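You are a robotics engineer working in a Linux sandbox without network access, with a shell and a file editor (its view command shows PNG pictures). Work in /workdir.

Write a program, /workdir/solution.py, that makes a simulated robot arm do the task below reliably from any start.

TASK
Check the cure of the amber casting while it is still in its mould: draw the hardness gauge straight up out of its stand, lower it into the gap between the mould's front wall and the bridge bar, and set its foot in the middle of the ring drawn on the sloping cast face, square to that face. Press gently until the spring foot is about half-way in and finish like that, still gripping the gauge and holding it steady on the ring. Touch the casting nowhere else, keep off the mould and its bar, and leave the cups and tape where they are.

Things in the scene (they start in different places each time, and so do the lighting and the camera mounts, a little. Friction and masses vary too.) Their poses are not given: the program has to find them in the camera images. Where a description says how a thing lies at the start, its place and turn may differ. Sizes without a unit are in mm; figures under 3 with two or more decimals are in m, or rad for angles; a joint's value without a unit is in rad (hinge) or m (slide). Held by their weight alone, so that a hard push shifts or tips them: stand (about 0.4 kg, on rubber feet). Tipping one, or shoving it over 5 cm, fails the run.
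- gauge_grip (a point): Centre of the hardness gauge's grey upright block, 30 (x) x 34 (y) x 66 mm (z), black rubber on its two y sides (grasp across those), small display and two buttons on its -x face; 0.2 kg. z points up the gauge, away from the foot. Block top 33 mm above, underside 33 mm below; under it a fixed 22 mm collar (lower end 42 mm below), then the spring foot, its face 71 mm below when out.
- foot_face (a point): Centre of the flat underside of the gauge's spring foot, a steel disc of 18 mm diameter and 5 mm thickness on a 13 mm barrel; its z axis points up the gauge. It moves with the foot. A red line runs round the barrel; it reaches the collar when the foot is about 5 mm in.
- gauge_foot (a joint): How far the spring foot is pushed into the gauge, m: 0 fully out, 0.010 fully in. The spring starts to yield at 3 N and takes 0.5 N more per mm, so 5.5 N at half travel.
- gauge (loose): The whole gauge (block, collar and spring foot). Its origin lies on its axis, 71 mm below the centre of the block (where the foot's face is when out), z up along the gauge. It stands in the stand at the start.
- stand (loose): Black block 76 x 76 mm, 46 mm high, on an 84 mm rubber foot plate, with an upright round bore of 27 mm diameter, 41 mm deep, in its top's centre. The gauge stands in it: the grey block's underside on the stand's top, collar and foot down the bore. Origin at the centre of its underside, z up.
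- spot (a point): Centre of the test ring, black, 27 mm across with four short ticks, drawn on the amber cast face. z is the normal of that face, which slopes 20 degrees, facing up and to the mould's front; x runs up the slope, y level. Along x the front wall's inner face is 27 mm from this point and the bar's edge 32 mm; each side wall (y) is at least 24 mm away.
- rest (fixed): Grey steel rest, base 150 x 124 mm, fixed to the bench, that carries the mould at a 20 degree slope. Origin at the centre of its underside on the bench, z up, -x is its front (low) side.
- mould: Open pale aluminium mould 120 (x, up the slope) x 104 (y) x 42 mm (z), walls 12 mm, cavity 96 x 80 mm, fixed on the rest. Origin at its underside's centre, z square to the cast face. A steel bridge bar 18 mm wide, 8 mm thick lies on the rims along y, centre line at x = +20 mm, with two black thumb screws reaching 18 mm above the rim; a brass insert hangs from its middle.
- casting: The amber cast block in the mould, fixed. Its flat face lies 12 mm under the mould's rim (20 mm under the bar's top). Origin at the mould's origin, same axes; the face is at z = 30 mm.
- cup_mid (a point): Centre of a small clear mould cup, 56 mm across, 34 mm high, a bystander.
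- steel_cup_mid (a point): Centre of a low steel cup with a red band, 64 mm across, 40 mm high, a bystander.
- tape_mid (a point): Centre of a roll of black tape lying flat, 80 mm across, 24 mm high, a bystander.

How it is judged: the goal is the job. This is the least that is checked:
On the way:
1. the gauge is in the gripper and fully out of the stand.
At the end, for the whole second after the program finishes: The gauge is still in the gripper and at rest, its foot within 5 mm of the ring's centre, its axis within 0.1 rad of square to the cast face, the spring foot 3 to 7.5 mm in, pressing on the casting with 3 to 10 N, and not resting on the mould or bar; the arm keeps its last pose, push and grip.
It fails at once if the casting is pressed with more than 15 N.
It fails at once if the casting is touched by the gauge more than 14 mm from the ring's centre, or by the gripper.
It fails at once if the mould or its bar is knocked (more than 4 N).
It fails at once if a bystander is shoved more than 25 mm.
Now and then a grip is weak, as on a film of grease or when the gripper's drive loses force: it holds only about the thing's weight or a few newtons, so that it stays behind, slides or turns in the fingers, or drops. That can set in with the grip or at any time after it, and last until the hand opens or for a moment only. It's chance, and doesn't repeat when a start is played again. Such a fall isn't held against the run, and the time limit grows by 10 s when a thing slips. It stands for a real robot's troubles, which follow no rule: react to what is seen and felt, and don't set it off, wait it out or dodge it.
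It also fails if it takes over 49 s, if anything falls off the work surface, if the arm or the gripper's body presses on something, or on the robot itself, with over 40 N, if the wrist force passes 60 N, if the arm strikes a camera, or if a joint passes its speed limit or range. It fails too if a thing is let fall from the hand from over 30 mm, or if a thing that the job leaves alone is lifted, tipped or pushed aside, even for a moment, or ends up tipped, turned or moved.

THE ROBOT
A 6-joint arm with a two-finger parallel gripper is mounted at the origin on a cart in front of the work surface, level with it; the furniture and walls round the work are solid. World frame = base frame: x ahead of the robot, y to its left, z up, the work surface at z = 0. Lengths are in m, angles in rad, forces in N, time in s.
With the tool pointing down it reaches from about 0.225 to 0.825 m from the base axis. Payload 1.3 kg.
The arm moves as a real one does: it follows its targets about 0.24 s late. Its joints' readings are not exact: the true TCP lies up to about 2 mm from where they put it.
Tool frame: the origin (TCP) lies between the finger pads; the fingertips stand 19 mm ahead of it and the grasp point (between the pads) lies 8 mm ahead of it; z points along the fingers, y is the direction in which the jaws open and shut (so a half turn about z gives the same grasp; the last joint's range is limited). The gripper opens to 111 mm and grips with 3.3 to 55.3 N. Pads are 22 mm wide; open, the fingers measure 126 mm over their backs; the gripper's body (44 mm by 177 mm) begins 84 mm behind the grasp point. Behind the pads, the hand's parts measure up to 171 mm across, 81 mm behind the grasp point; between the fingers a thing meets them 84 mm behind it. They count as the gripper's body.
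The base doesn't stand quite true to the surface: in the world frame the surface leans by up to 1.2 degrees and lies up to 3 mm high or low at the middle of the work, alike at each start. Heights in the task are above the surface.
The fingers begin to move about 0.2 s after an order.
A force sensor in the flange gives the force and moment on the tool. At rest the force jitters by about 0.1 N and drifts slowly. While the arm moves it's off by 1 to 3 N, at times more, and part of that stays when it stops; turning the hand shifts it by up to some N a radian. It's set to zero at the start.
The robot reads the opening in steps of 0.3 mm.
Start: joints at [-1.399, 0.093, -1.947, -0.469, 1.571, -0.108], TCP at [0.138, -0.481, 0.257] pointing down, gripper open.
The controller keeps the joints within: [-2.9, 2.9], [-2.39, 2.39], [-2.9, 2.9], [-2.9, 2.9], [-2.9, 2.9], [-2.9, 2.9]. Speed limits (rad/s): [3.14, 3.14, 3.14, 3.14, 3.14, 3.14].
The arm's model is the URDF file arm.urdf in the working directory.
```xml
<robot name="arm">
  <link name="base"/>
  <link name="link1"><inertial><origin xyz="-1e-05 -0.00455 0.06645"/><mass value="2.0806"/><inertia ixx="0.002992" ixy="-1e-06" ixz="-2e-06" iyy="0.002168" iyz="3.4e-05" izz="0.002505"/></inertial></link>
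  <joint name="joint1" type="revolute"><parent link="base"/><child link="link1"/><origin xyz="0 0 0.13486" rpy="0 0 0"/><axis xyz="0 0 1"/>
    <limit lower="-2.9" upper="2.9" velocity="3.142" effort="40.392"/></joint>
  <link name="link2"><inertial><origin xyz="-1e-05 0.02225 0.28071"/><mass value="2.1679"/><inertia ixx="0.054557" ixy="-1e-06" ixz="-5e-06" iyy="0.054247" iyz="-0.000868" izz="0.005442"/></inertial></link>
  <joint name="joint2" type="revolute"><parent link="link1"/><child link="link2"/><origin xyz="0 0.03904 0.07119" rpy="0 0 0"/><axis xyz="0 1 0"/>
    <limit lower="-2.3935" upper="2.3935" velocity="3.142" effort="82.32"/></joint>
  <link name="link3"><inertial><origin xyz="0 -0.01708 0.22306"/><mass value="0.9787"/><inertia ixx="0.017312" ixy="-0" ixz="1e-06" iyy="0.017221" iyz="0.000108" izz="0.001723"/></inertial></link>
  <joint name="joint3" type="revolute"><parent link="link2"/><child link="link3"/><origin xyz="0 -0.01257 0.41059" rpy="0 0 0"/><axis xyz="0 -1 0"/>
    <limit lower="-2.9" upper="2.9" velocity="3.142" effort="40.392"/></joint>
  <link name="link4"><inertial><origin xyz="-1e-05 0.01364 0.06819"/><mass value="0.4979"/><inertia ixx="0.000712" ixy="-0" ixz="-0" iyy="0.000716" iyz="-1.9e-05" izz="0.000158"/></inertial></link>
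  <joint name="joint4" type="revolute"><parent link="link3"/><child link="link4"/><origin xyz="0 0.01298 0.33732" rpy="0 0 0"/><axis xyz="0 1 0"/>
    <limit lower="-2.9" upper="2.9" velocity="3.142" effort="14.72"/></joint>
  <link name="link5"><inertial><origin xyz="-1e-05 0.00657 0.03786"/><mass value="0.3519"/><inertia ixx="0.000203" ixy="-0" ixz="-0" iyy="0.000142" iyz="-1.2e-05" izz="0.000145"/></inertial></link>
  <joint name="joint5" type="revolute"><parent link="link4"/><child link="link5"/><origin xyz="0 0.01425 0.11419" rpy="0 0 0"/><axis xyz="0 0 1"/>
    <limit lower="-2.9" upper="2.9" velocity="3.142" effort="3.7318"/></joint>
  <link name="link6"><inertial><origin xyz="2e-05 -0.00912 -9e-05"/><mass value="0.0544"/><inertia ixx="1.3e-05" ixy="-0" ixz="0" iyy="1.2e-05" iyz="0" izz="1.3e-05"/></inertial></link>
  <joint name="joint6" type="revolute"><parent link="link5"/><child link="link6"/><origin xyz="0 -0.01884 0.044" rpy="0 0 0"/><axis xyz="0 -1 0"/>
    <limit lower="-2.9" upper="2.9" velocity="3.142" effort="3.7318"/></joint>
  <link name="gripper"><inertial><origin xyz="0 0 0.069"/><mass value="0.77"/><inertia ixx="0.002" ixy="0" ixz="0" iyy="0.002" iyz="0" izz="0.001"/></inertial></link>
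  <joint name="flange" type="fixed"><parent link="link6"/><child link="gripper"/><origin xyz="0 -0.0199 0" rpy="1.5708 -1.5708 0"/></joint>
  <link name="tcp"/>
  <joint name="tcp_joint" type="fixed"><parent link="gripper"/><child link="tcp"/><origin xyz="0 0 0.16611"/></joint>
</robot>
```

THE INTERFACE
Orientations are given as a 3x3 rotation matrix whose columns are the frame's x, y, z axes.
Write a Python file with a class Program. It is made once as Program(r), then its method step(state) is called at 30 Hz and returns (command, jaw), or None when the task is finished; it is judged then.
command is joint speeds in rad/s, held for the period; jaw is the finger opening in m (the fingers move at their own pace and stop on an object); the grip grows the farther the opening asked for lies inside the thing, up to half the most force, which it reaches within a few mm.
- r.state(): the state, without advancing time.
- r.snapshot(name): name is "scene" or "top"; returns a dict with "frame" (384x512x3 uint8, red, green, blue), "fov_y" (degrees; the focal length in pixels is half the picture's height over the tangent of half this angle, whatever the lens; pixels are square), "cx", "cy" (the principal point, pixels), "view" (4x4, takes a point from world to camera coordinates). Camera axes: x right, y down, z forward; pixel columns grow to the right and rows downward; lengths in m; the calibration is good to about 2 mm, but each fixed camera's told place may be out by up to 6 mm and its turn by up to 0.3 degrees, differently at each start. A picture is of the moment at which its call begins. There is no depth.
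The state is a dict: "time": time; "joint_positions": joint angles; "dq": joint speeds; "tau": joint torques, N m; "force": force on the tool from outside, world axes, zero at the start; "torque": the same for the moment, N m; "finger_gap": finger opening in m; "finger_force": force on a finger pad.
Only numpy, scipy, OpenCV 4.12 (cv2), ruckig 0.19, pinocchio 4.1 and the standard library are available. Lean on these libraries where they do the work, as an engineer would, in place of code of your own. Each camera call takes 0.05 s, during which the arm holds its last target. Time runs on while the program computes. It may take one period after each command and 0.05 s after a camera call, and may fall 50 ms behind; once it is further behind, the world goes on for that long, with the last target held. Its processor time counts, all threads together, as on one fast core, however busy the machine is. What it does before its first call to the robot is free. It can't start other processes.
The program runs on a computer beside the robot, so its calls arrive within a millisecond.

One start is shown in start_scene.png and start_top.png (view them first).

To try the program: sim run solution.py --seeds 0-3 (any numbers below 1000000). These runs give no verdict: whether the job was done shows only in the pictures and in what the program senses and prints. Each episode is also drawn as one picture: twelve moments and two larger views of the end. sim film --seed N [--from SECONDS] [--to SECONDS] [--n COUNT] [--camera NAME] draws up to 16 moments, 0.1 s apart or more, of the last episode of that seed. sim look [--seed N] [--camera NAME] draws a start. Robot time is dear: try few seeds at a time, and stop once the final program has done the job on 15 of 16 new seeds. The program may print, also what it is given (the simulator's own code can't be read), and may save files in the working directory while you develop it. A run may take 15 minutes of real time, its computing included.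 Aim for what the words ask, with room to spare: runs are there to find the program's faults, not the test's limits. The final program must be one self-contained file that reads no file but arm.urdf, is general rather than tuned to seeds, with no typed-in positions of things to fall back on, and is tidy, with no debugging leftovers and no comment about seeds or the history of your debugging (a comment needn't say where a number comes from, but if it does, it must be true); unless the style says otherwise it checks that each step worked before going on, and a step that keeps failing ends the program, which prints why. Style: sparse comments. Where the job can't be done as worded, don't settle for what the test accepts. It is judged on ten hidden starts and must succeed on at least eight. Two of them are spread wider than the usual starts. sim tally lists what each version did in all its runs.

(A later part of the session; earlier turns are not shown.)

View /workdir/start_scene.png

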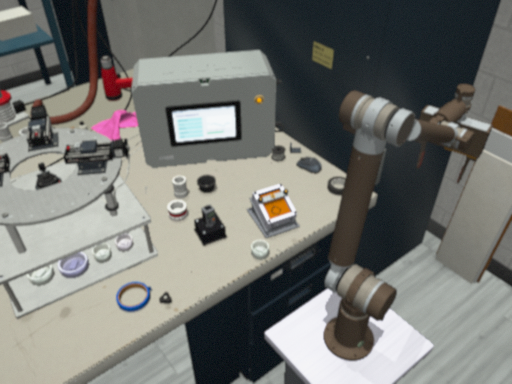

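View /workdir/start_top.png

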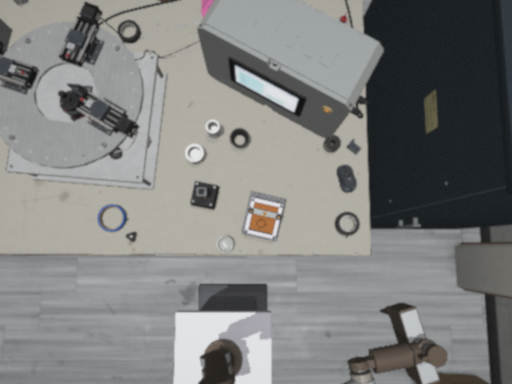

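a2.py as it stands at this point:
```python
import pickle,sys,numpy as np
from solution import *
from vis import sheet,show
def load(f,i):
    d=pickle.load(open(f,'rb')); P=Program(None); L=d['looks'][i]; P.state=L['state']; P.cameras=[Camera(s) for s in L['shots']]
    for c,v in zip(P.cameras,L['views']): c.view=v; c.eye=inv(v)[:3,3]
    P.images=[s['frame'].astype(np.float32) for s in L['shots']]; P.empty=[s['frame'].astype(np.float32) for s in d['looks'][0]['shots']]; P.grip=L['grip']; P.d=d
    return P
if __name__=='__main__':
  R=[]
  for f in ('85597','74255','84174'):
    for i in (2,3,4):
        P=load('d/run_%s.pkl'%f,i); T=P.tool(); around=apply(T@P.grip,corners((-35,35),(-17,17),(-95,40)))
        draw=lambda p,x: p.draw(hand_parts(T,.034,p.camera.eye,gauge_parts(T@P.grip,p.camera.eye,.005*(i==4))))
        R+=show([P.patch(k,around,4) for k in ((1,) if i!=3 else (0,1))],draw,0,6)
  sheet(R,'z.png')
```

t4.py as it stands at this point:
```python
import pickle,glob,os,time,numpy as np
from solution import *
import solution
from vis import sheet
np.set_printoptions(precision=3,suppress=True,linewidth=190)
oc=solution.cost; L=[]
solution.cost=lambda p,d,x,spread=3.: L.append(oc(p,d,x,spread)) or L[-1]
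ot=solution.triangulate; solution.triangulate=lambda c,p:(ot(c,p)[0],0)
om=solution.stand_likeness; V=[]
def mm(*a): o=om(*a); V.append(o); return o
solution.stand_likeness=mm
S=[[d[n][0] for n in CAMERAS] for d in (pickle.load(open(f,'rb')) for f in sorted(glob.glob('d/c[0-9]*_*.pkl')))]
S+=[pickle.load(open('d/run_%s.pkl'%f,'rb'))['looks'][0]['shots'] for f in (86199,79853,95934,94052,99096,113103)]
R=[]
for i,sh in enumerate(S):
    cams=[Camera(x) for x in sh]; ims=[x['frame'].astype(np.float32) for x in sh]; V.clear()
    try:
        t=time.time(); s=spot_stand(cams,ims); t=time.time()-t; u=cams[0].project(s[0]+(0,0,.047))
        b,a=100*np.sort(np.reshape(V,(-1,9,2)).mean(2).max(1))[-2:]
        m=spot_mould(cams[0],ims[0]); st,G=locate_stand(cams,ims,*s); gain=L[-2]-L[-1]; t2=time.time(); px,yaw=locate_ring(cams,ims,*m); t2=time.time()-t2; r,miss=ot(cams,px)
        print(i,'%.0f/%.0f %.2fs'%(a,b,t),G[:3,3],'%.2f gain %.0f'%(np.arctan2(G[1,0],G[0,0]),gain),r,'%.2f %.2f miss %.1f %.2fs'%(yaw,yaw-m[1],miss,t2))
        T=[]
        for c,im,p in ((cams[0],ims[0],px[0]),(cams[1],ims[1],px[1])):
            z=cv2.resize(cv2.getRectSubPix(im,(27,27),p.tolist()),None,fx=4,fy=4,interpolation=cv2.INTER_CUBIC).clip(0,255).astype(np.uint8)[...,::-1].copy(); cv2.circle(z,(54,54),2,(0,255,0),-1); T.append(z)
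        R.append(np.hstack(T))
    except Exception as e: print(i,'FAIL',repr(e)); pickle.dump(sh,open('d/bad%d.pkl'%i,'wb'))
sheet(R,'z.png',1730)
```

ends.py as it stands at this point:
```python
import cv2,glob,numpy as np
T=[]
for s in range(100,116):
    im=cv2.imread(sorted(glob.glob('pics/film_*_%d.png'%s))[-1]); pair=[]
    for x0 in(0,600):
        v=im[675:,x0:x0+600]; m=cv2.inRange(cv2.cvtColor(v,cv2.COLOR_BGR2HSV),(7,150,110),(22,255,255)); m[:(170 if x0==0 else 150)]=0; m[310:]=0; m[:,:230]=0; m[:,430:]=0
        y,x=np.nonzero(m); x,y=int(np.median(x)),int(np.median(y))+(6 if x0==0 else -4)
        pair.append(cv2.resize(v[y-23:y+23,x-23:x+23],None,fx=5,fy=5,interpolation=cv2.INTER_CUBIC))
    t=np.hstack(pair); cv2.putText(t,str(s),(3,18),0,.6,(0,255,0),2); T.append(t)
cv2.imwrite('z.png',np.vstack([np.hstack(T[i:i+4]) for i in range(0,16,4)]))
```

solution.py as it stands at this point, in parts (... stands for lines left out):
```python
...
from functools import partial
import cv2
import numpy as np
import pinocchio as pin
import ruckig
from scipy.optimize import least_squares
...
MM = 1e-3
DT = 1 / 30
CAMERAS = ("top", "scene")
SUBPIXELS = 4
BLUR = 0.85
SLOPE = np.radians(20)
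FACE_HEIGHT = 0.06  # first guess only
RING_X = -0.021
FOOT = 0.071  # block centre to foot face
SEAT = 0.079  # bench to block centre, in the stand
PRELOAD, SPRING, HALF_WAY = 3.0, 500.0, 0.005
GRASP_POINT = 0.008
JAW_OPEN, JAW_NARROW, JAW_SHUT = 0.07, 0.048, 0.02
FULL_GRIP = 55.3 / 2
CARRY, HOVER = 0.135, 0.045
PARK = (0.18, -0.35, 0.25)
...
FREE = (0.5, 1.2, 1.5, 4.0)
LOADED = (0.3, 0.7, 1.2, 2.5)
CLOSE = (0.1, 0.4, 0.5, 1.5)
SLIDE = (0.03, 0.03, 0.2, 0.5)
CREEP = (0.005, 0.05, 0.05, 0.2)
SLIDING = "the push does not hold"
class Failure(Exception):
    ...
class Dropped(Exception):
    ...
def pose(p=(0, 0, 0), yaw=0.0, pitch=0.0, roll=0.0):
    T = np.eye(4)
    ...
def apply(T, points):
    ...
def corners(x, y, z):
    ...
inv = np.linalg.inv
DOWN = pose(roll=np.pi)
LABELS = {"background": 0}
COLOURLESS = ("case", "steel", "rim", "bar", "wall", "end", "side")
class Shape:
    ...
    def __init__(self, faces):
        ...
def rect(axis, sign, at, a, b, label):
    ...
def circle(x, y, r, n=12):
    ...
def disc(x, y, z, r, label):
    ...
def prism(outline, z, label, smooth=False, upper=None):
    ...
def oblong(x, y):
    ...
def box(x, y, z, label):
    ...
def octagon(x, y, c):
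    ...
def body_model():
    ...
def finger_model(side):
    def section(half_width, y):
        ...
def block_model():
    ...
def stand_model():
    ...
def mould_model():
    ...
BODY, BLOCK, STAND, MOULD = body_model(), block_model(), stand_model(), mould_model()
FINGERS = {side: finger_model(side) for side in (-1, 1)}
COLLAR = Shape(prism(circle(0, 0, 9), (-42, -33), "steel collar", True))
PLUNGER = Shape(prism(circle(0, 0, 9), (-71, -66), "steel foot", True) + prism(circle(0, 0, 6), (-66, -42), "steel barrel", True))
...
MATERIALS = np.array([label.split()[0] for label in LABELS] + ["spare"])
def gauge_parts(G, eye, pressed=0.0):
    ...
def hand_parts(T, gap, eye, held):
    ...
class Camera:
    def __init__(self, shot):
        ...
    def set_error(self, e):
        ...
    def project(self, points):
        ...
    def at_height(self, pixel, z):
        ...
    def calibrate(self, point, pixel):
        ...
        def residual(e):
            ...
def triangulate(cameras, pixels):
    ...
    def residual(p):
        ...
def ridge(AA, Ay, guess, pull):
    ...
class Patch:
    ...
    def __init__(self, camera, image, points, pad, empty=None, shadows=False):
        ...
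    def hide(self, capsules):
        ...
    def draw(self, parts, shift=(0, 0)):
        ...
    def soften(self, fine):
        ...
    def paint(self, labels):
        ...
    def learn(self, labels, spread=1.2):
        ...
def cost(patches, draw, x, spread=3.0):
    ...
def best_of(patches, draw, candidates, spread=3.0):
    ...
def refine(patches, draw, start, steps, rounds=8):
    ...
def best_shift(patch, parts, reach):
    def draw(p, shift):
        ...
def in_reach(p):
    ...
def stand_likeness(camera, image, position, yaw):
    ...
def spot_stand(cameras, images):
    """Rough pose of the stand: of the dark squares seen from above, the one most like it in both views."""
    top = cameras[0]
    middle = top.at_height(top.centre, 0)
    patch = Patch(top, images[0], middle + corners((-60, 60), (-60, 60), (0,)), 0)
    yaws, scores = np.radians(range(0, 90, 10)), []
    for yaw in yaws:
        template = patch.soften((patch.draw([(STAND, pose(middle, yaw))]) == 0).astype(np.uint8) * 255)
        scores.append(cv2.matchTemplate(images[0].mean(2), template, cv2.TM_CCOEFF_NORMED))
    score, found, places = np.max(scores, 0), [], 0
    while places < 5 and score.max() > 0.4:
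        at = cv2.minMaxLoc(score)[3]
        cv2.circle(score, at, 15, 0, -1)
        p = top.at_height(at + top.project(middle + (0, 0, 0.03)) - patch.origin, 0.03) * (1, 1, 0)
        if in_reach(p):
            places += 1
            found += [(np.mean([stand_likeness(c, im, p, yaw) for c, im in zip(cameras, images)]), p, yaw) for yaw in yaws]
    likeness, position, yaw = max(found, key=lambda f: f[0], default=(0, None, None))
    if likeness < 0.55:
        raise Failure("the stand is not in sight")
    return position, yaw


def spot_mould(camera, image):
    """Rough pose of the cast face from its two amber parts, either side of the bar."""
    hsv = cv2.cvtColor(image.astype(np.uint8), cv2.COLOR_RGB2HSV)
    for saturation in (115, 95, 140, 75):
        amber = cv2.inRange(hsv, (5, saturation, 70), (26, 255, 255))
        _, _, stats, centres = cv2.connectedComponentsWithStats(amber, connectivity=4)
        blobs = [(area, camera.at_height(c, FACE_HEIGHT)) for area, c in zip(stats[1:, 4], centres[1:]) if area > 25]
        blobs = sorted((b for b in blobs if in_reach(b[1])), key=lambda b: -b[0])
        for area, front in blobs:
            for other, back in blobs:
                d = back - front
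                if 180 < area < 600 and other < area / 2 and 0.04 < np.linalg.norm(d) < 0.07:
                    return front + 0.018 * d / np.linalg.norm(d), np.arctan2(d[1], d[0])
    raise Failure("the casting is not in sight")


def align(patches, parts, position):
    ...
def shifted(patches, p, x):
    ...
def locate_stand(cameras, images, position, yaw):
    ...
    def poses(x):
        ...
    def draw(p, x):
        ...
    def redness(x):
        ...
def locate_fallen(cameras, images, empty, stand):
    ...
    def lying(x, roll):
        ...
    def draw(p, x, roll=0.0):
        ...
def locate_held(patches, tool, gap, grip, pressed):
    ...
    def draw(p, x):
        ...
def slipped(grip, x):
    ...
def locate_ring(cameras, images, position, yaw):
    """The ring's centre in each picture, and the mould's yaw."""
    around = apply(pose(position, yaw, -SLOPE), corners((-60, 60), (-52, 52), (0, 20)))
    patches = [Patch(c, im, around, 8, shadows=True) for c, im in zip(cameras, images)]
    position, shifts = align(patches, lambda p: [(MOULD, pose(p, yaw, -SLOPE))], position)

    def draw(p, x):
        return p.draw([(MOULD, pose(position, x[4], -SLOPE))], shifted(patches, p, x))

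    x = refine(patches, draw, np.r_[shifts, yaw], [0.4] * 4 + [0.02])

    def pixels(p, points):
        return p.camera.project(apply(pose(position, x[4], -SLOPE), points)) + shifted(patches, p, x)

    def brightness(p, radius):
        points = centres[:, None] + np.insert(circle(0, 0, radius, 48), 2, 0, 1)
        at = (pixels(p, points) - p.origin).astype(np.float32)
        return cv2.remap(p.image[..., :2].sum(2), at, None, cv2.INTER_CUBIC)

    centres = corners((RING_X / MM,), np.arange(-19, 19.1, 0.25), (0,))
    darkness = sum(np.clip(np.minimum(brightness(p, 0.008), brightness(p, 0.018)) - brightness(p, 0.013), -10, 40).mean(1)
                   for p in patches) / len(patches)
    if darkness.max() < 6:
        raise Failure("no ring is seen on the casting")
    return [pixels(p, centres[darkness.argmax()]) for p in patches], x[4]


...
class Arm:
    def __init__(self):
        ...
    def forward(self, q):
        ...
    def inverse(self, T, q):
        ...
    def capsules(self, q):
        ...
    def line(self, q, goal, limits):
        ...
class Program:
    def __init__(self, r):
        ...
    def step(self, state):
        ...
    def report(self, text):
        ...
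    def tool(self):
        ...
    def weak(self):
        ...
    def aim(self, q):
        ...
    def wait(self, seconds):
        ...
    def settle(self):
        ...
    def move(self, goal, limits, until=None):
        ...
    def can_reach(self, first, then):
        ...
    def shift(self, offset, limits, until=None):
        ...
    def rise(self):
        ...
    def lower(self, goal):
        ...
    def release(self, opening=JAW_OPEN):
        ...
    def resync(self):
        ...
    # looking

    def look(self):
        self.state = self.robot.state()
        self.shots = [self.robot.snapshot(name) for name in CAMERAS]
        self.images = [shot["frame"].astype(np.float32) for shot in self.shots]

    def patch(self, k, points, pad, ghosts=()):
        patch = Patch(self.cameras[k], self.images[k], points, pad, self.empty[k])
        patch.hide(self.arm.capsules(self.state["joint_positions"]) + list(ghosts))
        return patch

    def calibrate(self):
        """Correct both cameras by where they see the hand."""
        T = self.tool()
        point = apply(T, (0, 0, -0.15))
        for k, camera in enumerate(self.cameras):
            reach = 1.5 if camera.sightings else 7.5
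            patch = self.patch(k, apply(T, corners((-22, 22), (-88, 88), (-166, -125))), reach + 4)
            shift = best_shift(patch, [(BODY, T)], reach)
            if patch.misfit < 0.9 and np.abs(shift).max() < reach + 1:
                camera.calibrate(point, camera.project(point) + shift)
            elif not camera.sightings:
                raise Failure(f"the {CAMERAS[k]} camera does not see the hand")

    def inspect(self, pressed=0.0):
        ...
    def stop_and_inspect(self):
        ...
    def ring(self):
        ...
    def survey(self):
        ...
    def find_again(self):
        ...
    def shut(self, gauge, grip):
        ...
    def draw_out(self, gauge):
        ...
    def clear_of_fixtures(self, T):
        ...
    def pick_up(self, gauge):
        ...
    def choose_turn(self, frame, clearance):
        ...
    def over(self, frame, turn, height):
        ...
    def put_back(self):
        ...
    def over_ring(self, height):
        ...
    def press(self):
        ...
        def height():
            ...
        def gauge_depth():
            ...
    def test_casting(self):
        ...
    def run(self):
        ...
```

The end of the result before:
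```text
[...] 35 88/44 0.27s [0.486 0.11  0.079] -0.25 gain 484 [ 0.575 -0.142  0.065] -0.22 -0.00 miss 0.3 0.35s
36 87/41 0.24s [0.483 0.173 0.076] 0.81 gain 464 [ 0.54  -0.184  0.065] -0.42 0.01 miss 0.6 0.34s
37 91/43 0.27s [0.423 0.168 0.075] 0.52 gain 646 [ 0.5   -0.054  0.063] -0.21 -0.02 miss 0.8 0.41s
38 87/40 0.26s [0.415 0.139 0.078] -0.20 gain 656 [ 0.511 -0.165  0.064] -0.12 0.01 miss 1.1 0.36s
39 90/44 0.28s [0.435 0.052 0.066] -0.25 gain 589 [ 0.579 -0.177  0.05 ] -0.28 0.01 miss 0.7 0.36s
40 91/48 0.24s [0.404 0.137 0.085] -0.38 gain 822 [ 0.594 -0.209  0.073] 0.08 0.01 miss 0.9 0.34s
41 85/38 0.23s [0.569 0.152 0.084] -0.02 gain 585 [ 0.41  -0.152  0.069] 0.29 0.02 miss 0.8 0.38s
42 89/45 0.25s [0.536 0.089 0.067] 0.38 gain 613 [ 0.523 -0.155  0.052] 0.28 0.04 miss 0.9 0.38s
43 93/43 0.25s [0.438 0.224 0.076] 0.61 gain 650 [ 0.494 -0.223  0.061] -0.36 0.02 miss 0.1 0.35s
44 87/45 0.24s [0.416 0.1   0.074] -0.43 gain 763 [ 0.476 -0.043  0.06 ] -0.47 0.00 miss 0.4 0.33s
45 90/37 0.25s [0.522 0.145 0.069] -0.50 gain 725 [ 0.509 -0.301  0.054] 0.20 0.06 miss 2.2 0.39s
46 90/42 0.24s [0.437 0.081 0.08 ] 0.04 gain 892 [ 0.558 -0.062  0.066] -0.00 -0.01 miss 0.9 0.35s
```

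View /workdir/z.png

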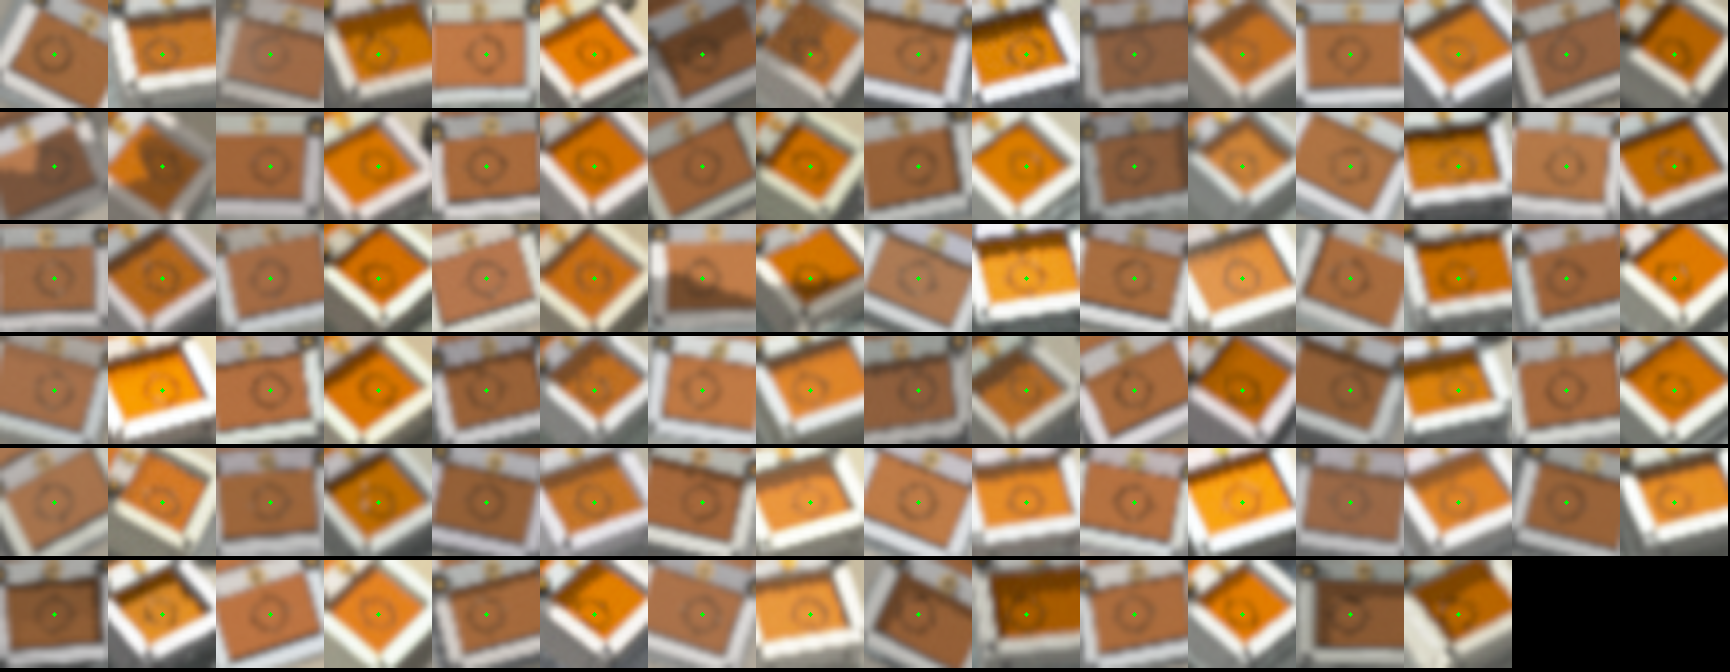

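```bash
cd /workdir; cat > t6.py <<'E'
import pickle,glob,sys,numpy as np
from solution import *
from a2 import load
from multiprocessing import Pool
np.set_printoptions(precision=2,suppress=True,linewidth=190)
import solution
ot=solution.triangulate; solution.triangulate=lambda c,p:(ot(c,p)[0],0)
Y,X=np.indices((384,512))
def shade(im,u,rng):
    a=rng.uniform(0,6.28); d=(X-u[0])*np.cos(a)+(Y-u[1])*np.sin(a)-rng.uniform(-10,10)
    m=cv2.GaussianBlur(((d>0)&(d<rng.uniform(8,50))).astype(np.float32),(0,0),.85)[...,None]
    return im*(1-m*rng.uniform(.3,.45))
def one(a):
    i,f=a; rng=np.random.default_rng(i); d=pickle.load(open(f,'rb')); sh=[d[n][0] for n in CAMERAS]; cams=[Camera(x) for x in sh]; ims=[x['frame'].astype(np.float32) for x in sh]
    m=spot_mould(cams[0],ims[0]); px,yaw=locate_ring(cams,ims,*m); S,G=locate_stand(cams,ims,*spot_stand(cams,ims)); out=[]
    for k in range(2):
        g=rng.uniform(.75,1.15); im2=[np.clip(g*shade(shade(im,u,rng),c.project(S[:3,3]),rng),0,255).astype(np.float32) for im,u,c in zip(ims,px,cams)]
        try:
            p2,y2=locate_ring(cams,im2,*spot_mould(cams[0],im2[0])); S2,G2=locate_stand(cams,im2,*spot_stand(cams,im2))
            out.append([np.linalg.norm(ot(cams,p2)[0]-ot(cams,px)[0])*1e3,abs(y2-yaw),np.linalg.norm((G2-G)[:3,3])*1e3,np.arccos(min(1,abs(G2[:3,0]@G[:3,0])))])
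        except Exception as e: print(i,k,repr(e))
    return out
def hand(f):
    rng=np.random.default_rng(1); P=load(f,1); T=P.tool(); out=[]
    for k in range(2):
        for shd in (False,True):
            e=[]; im0=P.images[k]
            for n in range(4):
                P.images[k]=im0 if n==0 else shade(im0,P.cameras[k].project(apply(T,(0,-.06,-.166))),rng).astype(np.float32)
                p=P.patch(k,apply(T,corners((-22,22),(-88,88),(-166,-125))),11.5); p.shadows=shd
                e.append(np.abs(best_shift(p,[(BODY,T@pose((0,0,0)))],7.5)).max())
            P.images[k]=im0; out+=[e[0],max(e),p.misfit]
    return out
with Pool(4) as pl:
    o=np.array(sum(pl.map(one,list(enumerate(sorted(glob.glob('d/c[0-9]*_*.pkl'))))),[])); print(len(o),np.percentile(o,[50,90,97,100],axis=0))
    print(np.array(pl.map(hand,glob.glob('d/run_*.pkl'))))
E
OMP_NUM_THREADS=1 python3 t6.py
```

```text
6 1 Failure('the casting is not in sight')
8 0 Failure('the casting is not in sight')
8 1 Failure('no ring is seen on the casting')
13 1 Failure('the casting is not in sight')
26 0 Failure('the stand is not in sight')
20 1 Failure('no ring is seen on the casting')
30 0 Failure('the casting is not in sight')
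32 0 Failure('no ring is seen on the casting')
34 0 Failure('the casting is not in sight')
3 0 Failure('no ring is seen on the casting')
3 1 Failure('the casting is not in sight')
28 1 Failure('no ring is seen on the casting')
70 [[ 0.26  0.    0.73  0.02]
 [ 0.59  0.    1.32  0.06]
 [ 0.82  0.    1.79  0.07]
 [ 1.7   0.01 28.19  0.14]]
[[0.06 0.23 0.16 0.03 0.16 0.31 0.13 0.14 0.35 0.07 0.09 0.16]
 [0.01 0.46 0.14 0.02 0.16 0.31 0.08 0.14 0.35 0.02 0.04 0.19]
 [0.01 0.11 0.35 0.02 0.24 0.44 0.02 0.26 0.5  0.03 0.22 0.27]
 [0.01 0.21 0.44 0.03 0.07 0.39 0.14 0.18 0.25 0.15 0.19 0.15]
 [0.02 0.24 0.39 0.01 0.02 0.43 0.01 0.15 0.27 0.01 0.03 0.17]
 [0.   0.11 0.35 0.02 0.33 0.42 0.02 0.13 0.27 0.02 0.03 0.15]
 [0.08 0.28 0.27 0.01 0.14 0.38 0.08 0.12 0.24 0.06 0.12 0.14]
 [0.01 0.3  0.29 0.03 0.13 0.26 0.02 0.1  0.22 0.01 0.07 0.13]
 [0.01 0.22 0.25 0.01 0.07 0.44 0.02 0.09 0.38 0.01 0.03 0.22]
 [0.04 0.29 0.3  0.02 0.09 0.38 0.14 0.14 0.19 0.12 0.14 0.12]
 [0.   0.25 0.24 0.01 0.03 0.35 0.03 0.26 0.33 0.02 0.06 0.19]
 [0.03 0.33 0.49 0.16 0.25 0.21 0.04 0.17 0.29 0.02 0.08 0.2 ]
 [0.   0.21 0.29 0.04 0.2  0.34 0.01 0.21 0.31 0.02 0.04 0.16]
 [0.03 0.24 0.4  0.02 0.07 0.43 0.07 0.07 0.27 0.07 0.07 0.16]]
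```

```bash
cd /workdir; python3 - <<'E'
s=open('solution.py').read()
def sub(a,b):
    global s
    assert a in s,a
    s=s.replace(a,b)
sub("(5, saturation, 70)","(3, saturation, 30)")
sub("for saturation in (115, 95, 140, 75):","for saturation in (115, 95, 140, 80, 65):")
sub("return cv2.remap(p.image[..., :2].sum(2), at, None, cv2.INTER_CUBIC)","return cv2.remap(np.log(p.image[..., :2].sum(2) + 1), at, None, cv2.INTER_CUBIC)")
sub('''    darkness = sum(np.clip(np.minimum(brightness(p, 0.008), brightness(p, 0.018)) - brightness(p, 0.013), -10, 40).mean(1)
                   for p in patches) / len(patches)
    if darkness.max() < 6:''','''    dips = [np.minimum(brightness(p, 0.008), brightness(p, 0.018)) - brightness(p, 0.013) for p in patches]
    darkness = np.clip(dips, -0.04, 0.14).mean((0, 2))
    if darkness.max() < 0.02:''')
sub("    def patch(self, k, points, pad, ghosts=()):\n        patch = Patch(self.cameras[k], self.images[k], points, pad, self.empty[k])","    def patch(self, k, points, pad, ghosts=(), shadows=False):\n        patch = Patch(self.cameras[k], self.images[k], points, pad, self.empty[k], shadows)")
sub("reach + 4)","reach + 4, shadows=True)")
sub("+ 200:","+ 150:")
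open('solution.py','w').write(s)
E
sed -i 's/^    print(np.array(pl.map(hand.*//; s/^        except Exception as e: print(i,k,repr(e))/            if out[-1][0]>1.5 or out[-1][2]>3: print(i,k,g,out[-1])\n        except Exception as e: print(i,k,g,repr(e))/' t6.py; OMP_NUM_THREADS=1 python3 t6.py; OMP_NUM_THREADS=1 python3 t4.py > t4.out; grep -c FAIL t4.out; sed -n '2p;4p;9p;20p' t4.out
```

```text
22 1 0.7912732434124435 [np.float64(0.06967752578939307), np.float64(0.0004341785570121659), np.float64(28.19448785974729), np.float64(0.06116886056514341)]
19 0 0.9181515182917043 [np.float64(1.5573889730514165), np.float64(0.0009316432755909834), np.float64(0.7954413255750425), np.float64(0.015889499425009748)]
26 0 0.9466395670419617 Failure('the stand is not in sight')
81 [[ 0.27  0.    0.72  0.02]
 [ 0.67  0.    1.33  0.05]
 [ 0.99  0.    1.73  0.07]
 [ 1.56  0.01 28.19  0.14]]
0
1 88/40 0.25s [0.568 0.085 0.071] -0.32 gain 620 [ 0.432 -0.156  0.055] -0.25 -0.07 miss 0.1 0.39s
3 89/40 0.27s [0.429 0.187 0.073] -0.01 gain 636 [ 0.452 -0.132  0.058] 0.42 0.04 miss 0.9 0.46s
8 80/47 0.26s [0.406 0.233 0.063] 0.34 gain 672 [ 0.451 -0.124  0.047] 0.40 0.04 miss 0.9 0.41s
19 82/47 0.26s [0.582 0.068 0.079] 0.50 gain 832 [ 0.636 -0.188  0.066] 0.02 0.02 miss 0.3 0.34s
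```

```bash
cd /workdir; sed -i 's/places < 5 and score.max() > 0.4/places < 7 and score.max() > 0.3/' solution.py; OMP_NUM_THREADS=1 python3 t6.py | head -4; sim run solution.py --seeds 207-207 | grep -v drawn;  sim run solution.py --seeds 400-407 | grep -v -e drawn -e printed
```

```text
19 0 0.9181515182917043 [np.float64(1.5573889730514165), np.float64(0.0009316432755909834), np.float64(0.7954413255750425), np.float64(0.015889499425009748)]
22 1 0.7912732434124435 [np.float64(0.06967752578939307), np.float64(0.0004341785570121659), np.float64(28.19448785974729), np.float64(0.06116886056514341)]
26 0 0.9466395670419617 Failure('the stand is not in sight')
81 [[ 0.27  0.    0.72  0.02]
seed 207: ran (23.35 s, 3.32 s of it while the program computed)
  peaks (forces smoothed over 0.04 s; joint_speed as a share of its limit): {'wrist_N': 3.5, 'joint_speed': 0.49}
  printed:
     22.1 s  5.6 N, foot 5.0 mm in, 0.8 mm off centre, 0.00 rad off square
     22.1 s  done
1 run
seed 400: ran (36.31 s, 4.58 s of it while the program computed)
  peaks (forces smoothed over 0.04 s; joint_speed as a share of its limit): {'wrist_N': 4.17, 'joint_speed': 0.43}
     12.4 s  the gauge has slid 8 mm and turned -0.01 rad in the fingers
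     13.2 s  returning the gauge to its stand
     35.0 s  5.7 N, foot 5.0 mm in, 0.6 mm off centre, 0.00 rad off square
     35.0 s  done
seed 401: ran (22.48 s, 3.08 s of it while the program computed)
  peaks (forces smoothed over 0.04 s; joint_speed as a share of its limit): {'wrist_N': 4.54, 'joint_speed': 0.39}
     21.2 s  5.7 N, foot 5.1 mm in, 0.6 mm off centre, 0.00 rad off square
     21.2 s  done
seed 402: ran (22.45 s, 3.18 s of it while the program computed)
  peaks (forces smoothed over 0.04 s; joint_speed as a share of its limit): {'wrist_N': 4.07, 'joint_speed': 0.43}
     21.1 s  5.4 N, foot 4.8 mm in, 0.6 mm off centre, 0.00 rad off square
     21.1 s  done
seed 403: ran (22.97 s, 3.53 s of it while the program computed)
  peaks (forces smoothed over 0.04 s; joint_speed as a share of its limit): {'wrist_N': 4.39, 'joint_speed': 0.4}
     21.7 s  5.4 N, foot 4.8 mm in, 0.6 mm off centre, 0.00 rad off square
     21.7 s  done
seed 404: ran (23.67 s, 3.17 s of it while the program computed)
  peaks (forces smoothed over 0.04 s; joint_speed as a share of its limit): {'wrist_N': 3.48, 'joint_speed': 0.41}
     22.4 s  5.3 N, foot 4.7 mm in, 0.5 mm off centre, 0.01 rad off square
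     22.4 s  done
seed 405: ran (22.34 s, 3.54 s of it while the program computed)
  peaks (forces smoothed over 0.04 s; joint_speed as a share of its limit): {'wrist_N': 4.07, 'joint_speed': 0.4}
     21.0 s  5.5 N, foot 4.9 mm in, 0.4 mm off centre, 0.00 rad off square
     21.0 s  done
seed 406: ran (23.06 s, 3.29 s of it while the program computed)
  peaks (forces smoothed over 0.04 s; joint_speed as a share of its limit): {'wrist_N': 4.07, 'joint_speed': 0.4}
     21.8 s  5.8 N, foot 5.2 mm in, 0.4 mm off centre, 0.00 rad off square
     21.8 s  done
seed 407: ran (23.32 s, 3.38 s of it while the program computed)
  peaks (forces smoothed over 0.04 s; joint_speed as a share of its limit): {'wrist_N': 3.47, 'joint_speed': 0.45}
     22.0 s  5.2 N, foot 4.6 mm in, 0.9 mm off centre, 0.00 rad off square
     22.0 s  done
8 run
```

```bash
cd /workdir; sim run solution.py --seeds 408-415 | grep -v -e drawn -e printed; sed -i 's/range(100,116)/range(400,416)/' ends.py; python3 ends.py; sim tally | tail -30
```

View /workdir/z.png

```text
seed 408: ran (23.44 s, 3.38 s of it while the program computed)
  peaks (forces smoothed over 0.04 s; joint_speed as a share of its limit): {'wrist_N': 3.92, 'joint_speed': 0.46}
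     22.1 s  5.6 N, foot 5.0 mm in, 0.5 mm off centre, 0.00 rad off square
     22.1 s  done
seed 409: ran (48.26 s, 5.39 s of it while the program computed)
  peaks (forces smoothed over 0.04 s; joint_speed as a share of its limit): {'wrist_N': 3.51, 'joint_speed': 0.47}
     22.2 s  the push does not hold
     23.7 s  returning the gauge to its stand
     47.0 s  5.8 N, foot 5.2 mm in, 0.1 mm off centre, 0.00 rad off square
     47.0 s  done
seed 410: ran (24.97 s, 3.63 s of it while the program computed)
  peaks (forces smoothed over 0.04 s; joint_speed as a share of its limit): {'wrist_N': 4.19, 'joint_speed': 0.48}
     23.7 s  5.6 N, foot 5.1 mm in, 0.3 mm off centre, 0.00 rad off square
     23.7 s  done
seed 411: ran (23.74 s, 3.48 s of it while the program computed)
  peaks (forces smoothed over 0.04 s; joint_speed as a share of its limit): {'wrist_N': 3.6, 'joint_speed': 0.46}
     22.4 s  5.8 N, foot 5.2 mm in, 0.3 mm off centre, 0.00 rad off square
     22.4 s  done
seed 412: ran (23.37 s, 3.33 s of it while the program computed)
  peaks (forces smoothed over 0.04 s; joint_speed as a share of its limit): {'wrist_N': 3.54, 'joint_speed': 0.49}
     22.1 s  5.9 N, foot 5.3 mm in, 0.4 mm off centre, 0.00 rad off square
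     22.1 s  done
seed 413: ran (22.71 s, 3.08 s of it while the program computed)
  peaks (forces smoothed over 0.04 s; joint_speed as a share of its limit): {'wrist_N': 4.37, 'joint_speed': 0.39}
     21.4 s  5.6 N, foot 5.0 mm in, 0.3 mm off centre, 0.00 rad off square
     21.4 s  done
seed 414: ran (22.77 s, 3.44 s of it while the program computed)
  peaks (forces smoothed over 0.04 s; joint_speed as a share of its limit): {'wrist_N': 3.43, 'joint_speed': 0.48}
     21.5 s  5.6 N, foot 5.0 mm in, 0.5 mm off centre, 0.00 rad off square
     21.5 s  done
seed 415: ran (23.84 s, 3.51 s of it while the program computed)
  peaks (forces smoothed over 0.04 s; joint_speed as a share of its limit): {'wrist_N': 3.7, 'joint_speed': 0.48}
     22.5 s  5.5 N, foot 4.9 mm in, 1.1 mm off centre, 0.01 rad off square
     22.5 s  done
8 run
versions 1-2: 9 runs
version 3, cap2.py: 1 runs, on seeds 0; peak wrist force 4 N, highest fall 0 mm, largest shift of a thing to be left alone 0 mm
version 4, dev.py: 4 runs, on seeds 0-3; peak wrist force 4 N, highest fall 0 mm, largest shift of a thing to be left alone 0 mm
version 5, dev2.py: 1 runs, on seeds 3; peak wrist force 5 N, highest fall 0 mm, largest shift of a thing to be left alone 0 mm
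version 6, dev.py: 6 runs, on seeds 4-7,110,114; peak wrist force 4 N, highest fall 0 mm, largest shift of a thing to be left alone 0 mm
version 7, injA.py: 5 runs, on seeds 8-9; peak wrist force 4 N, highest fall 126 mm, largest shift of a thing to be left alone 0 mm
version 8, injC.py: 2 runs, on seeds 10; peak wrist force 4 N, highest fall 0 mm, largest shift of a thing to be left alone 0 mm
version 9, injB.py: 1 runs, on seeds 11; peak wrist force 4 N, highest fall 0 mm, largest shift of a thing to be left alone 0 mm
version 10, solution.py: 16 runs, on seeds 100-115; peak wrist force 4 N, highest fall 0 mm, largest shift of a thing to be left alone 0 mm
version 11, injD.py: 1 runs, on seeds 114; peak wrist force 5 N, highest fall 0 mm, largest shift of a thing to be left alone 0 mm
version 12, solution.py: 8 runs, on seeds 200-207; peak wrist force 4 N, highest fall 0 mm, largest shift of a thing to be left alone 0 mm
version 13, cap.py: 32 runs, on seeds 300-331; peak wrist force 2 N, highest fall 0 mm, largest shift of a thing to be left alone 0 mm
version 14, solution.py as it stands: 17 runs, on seeds 207,400-415; peak wrist force 4 N, highest fall 0 mm, largest shift of a thing to be left alone 0 mm
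```

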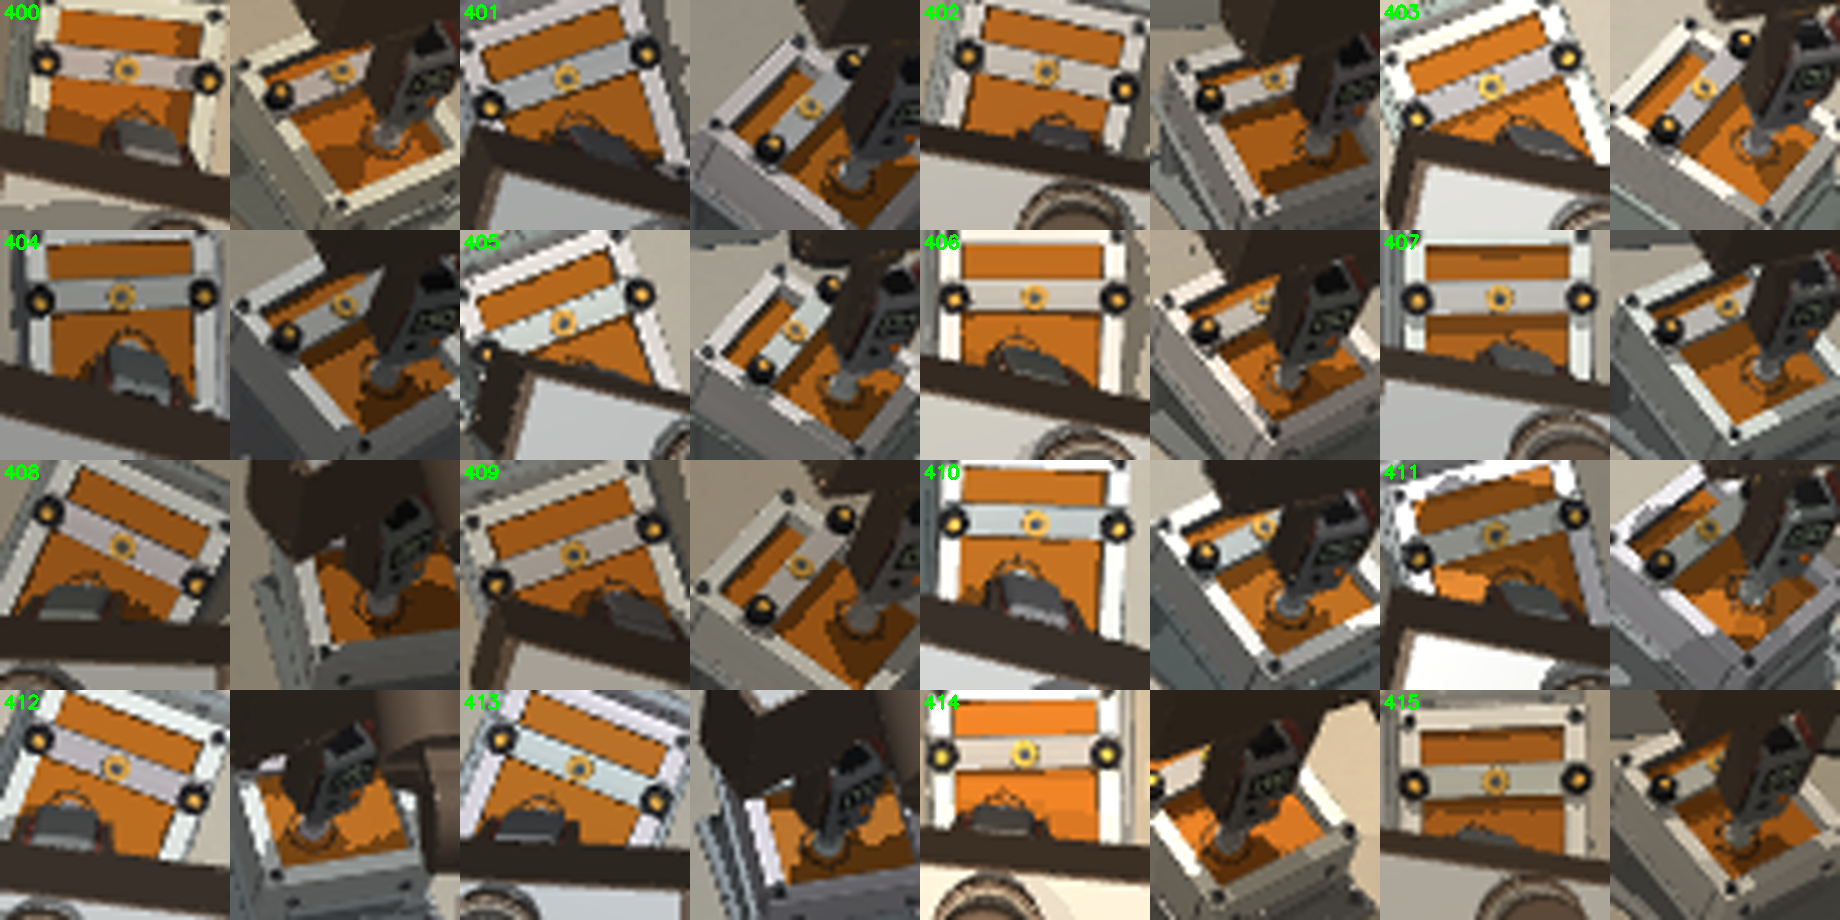

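```bash
cd /workdir; mkdir -p scratch; for f in *.py; do [ $f = solution.py ] || mv $f scratch/; done; mv d z*.png top.png scene.png t4.out scratch/; rm -rf __pycache__; ls; grep -n -i -e seed -e debug -e 'open(' solution.py; python3 -c "import solution; solution.Program(None); print('ok')"; rm -rf __pycache__; sim tally | tail -1
```

```text
arm.urdf
pics
scratch
solution.py
start_scene.png
start_top.png
ok
version 14, solution.py as it stands: 17 runs, on seeds 207,400-415; peak wrist force 4 N, highest fall 0 mm, largest shift of a thing to be left alone 0 mm
```

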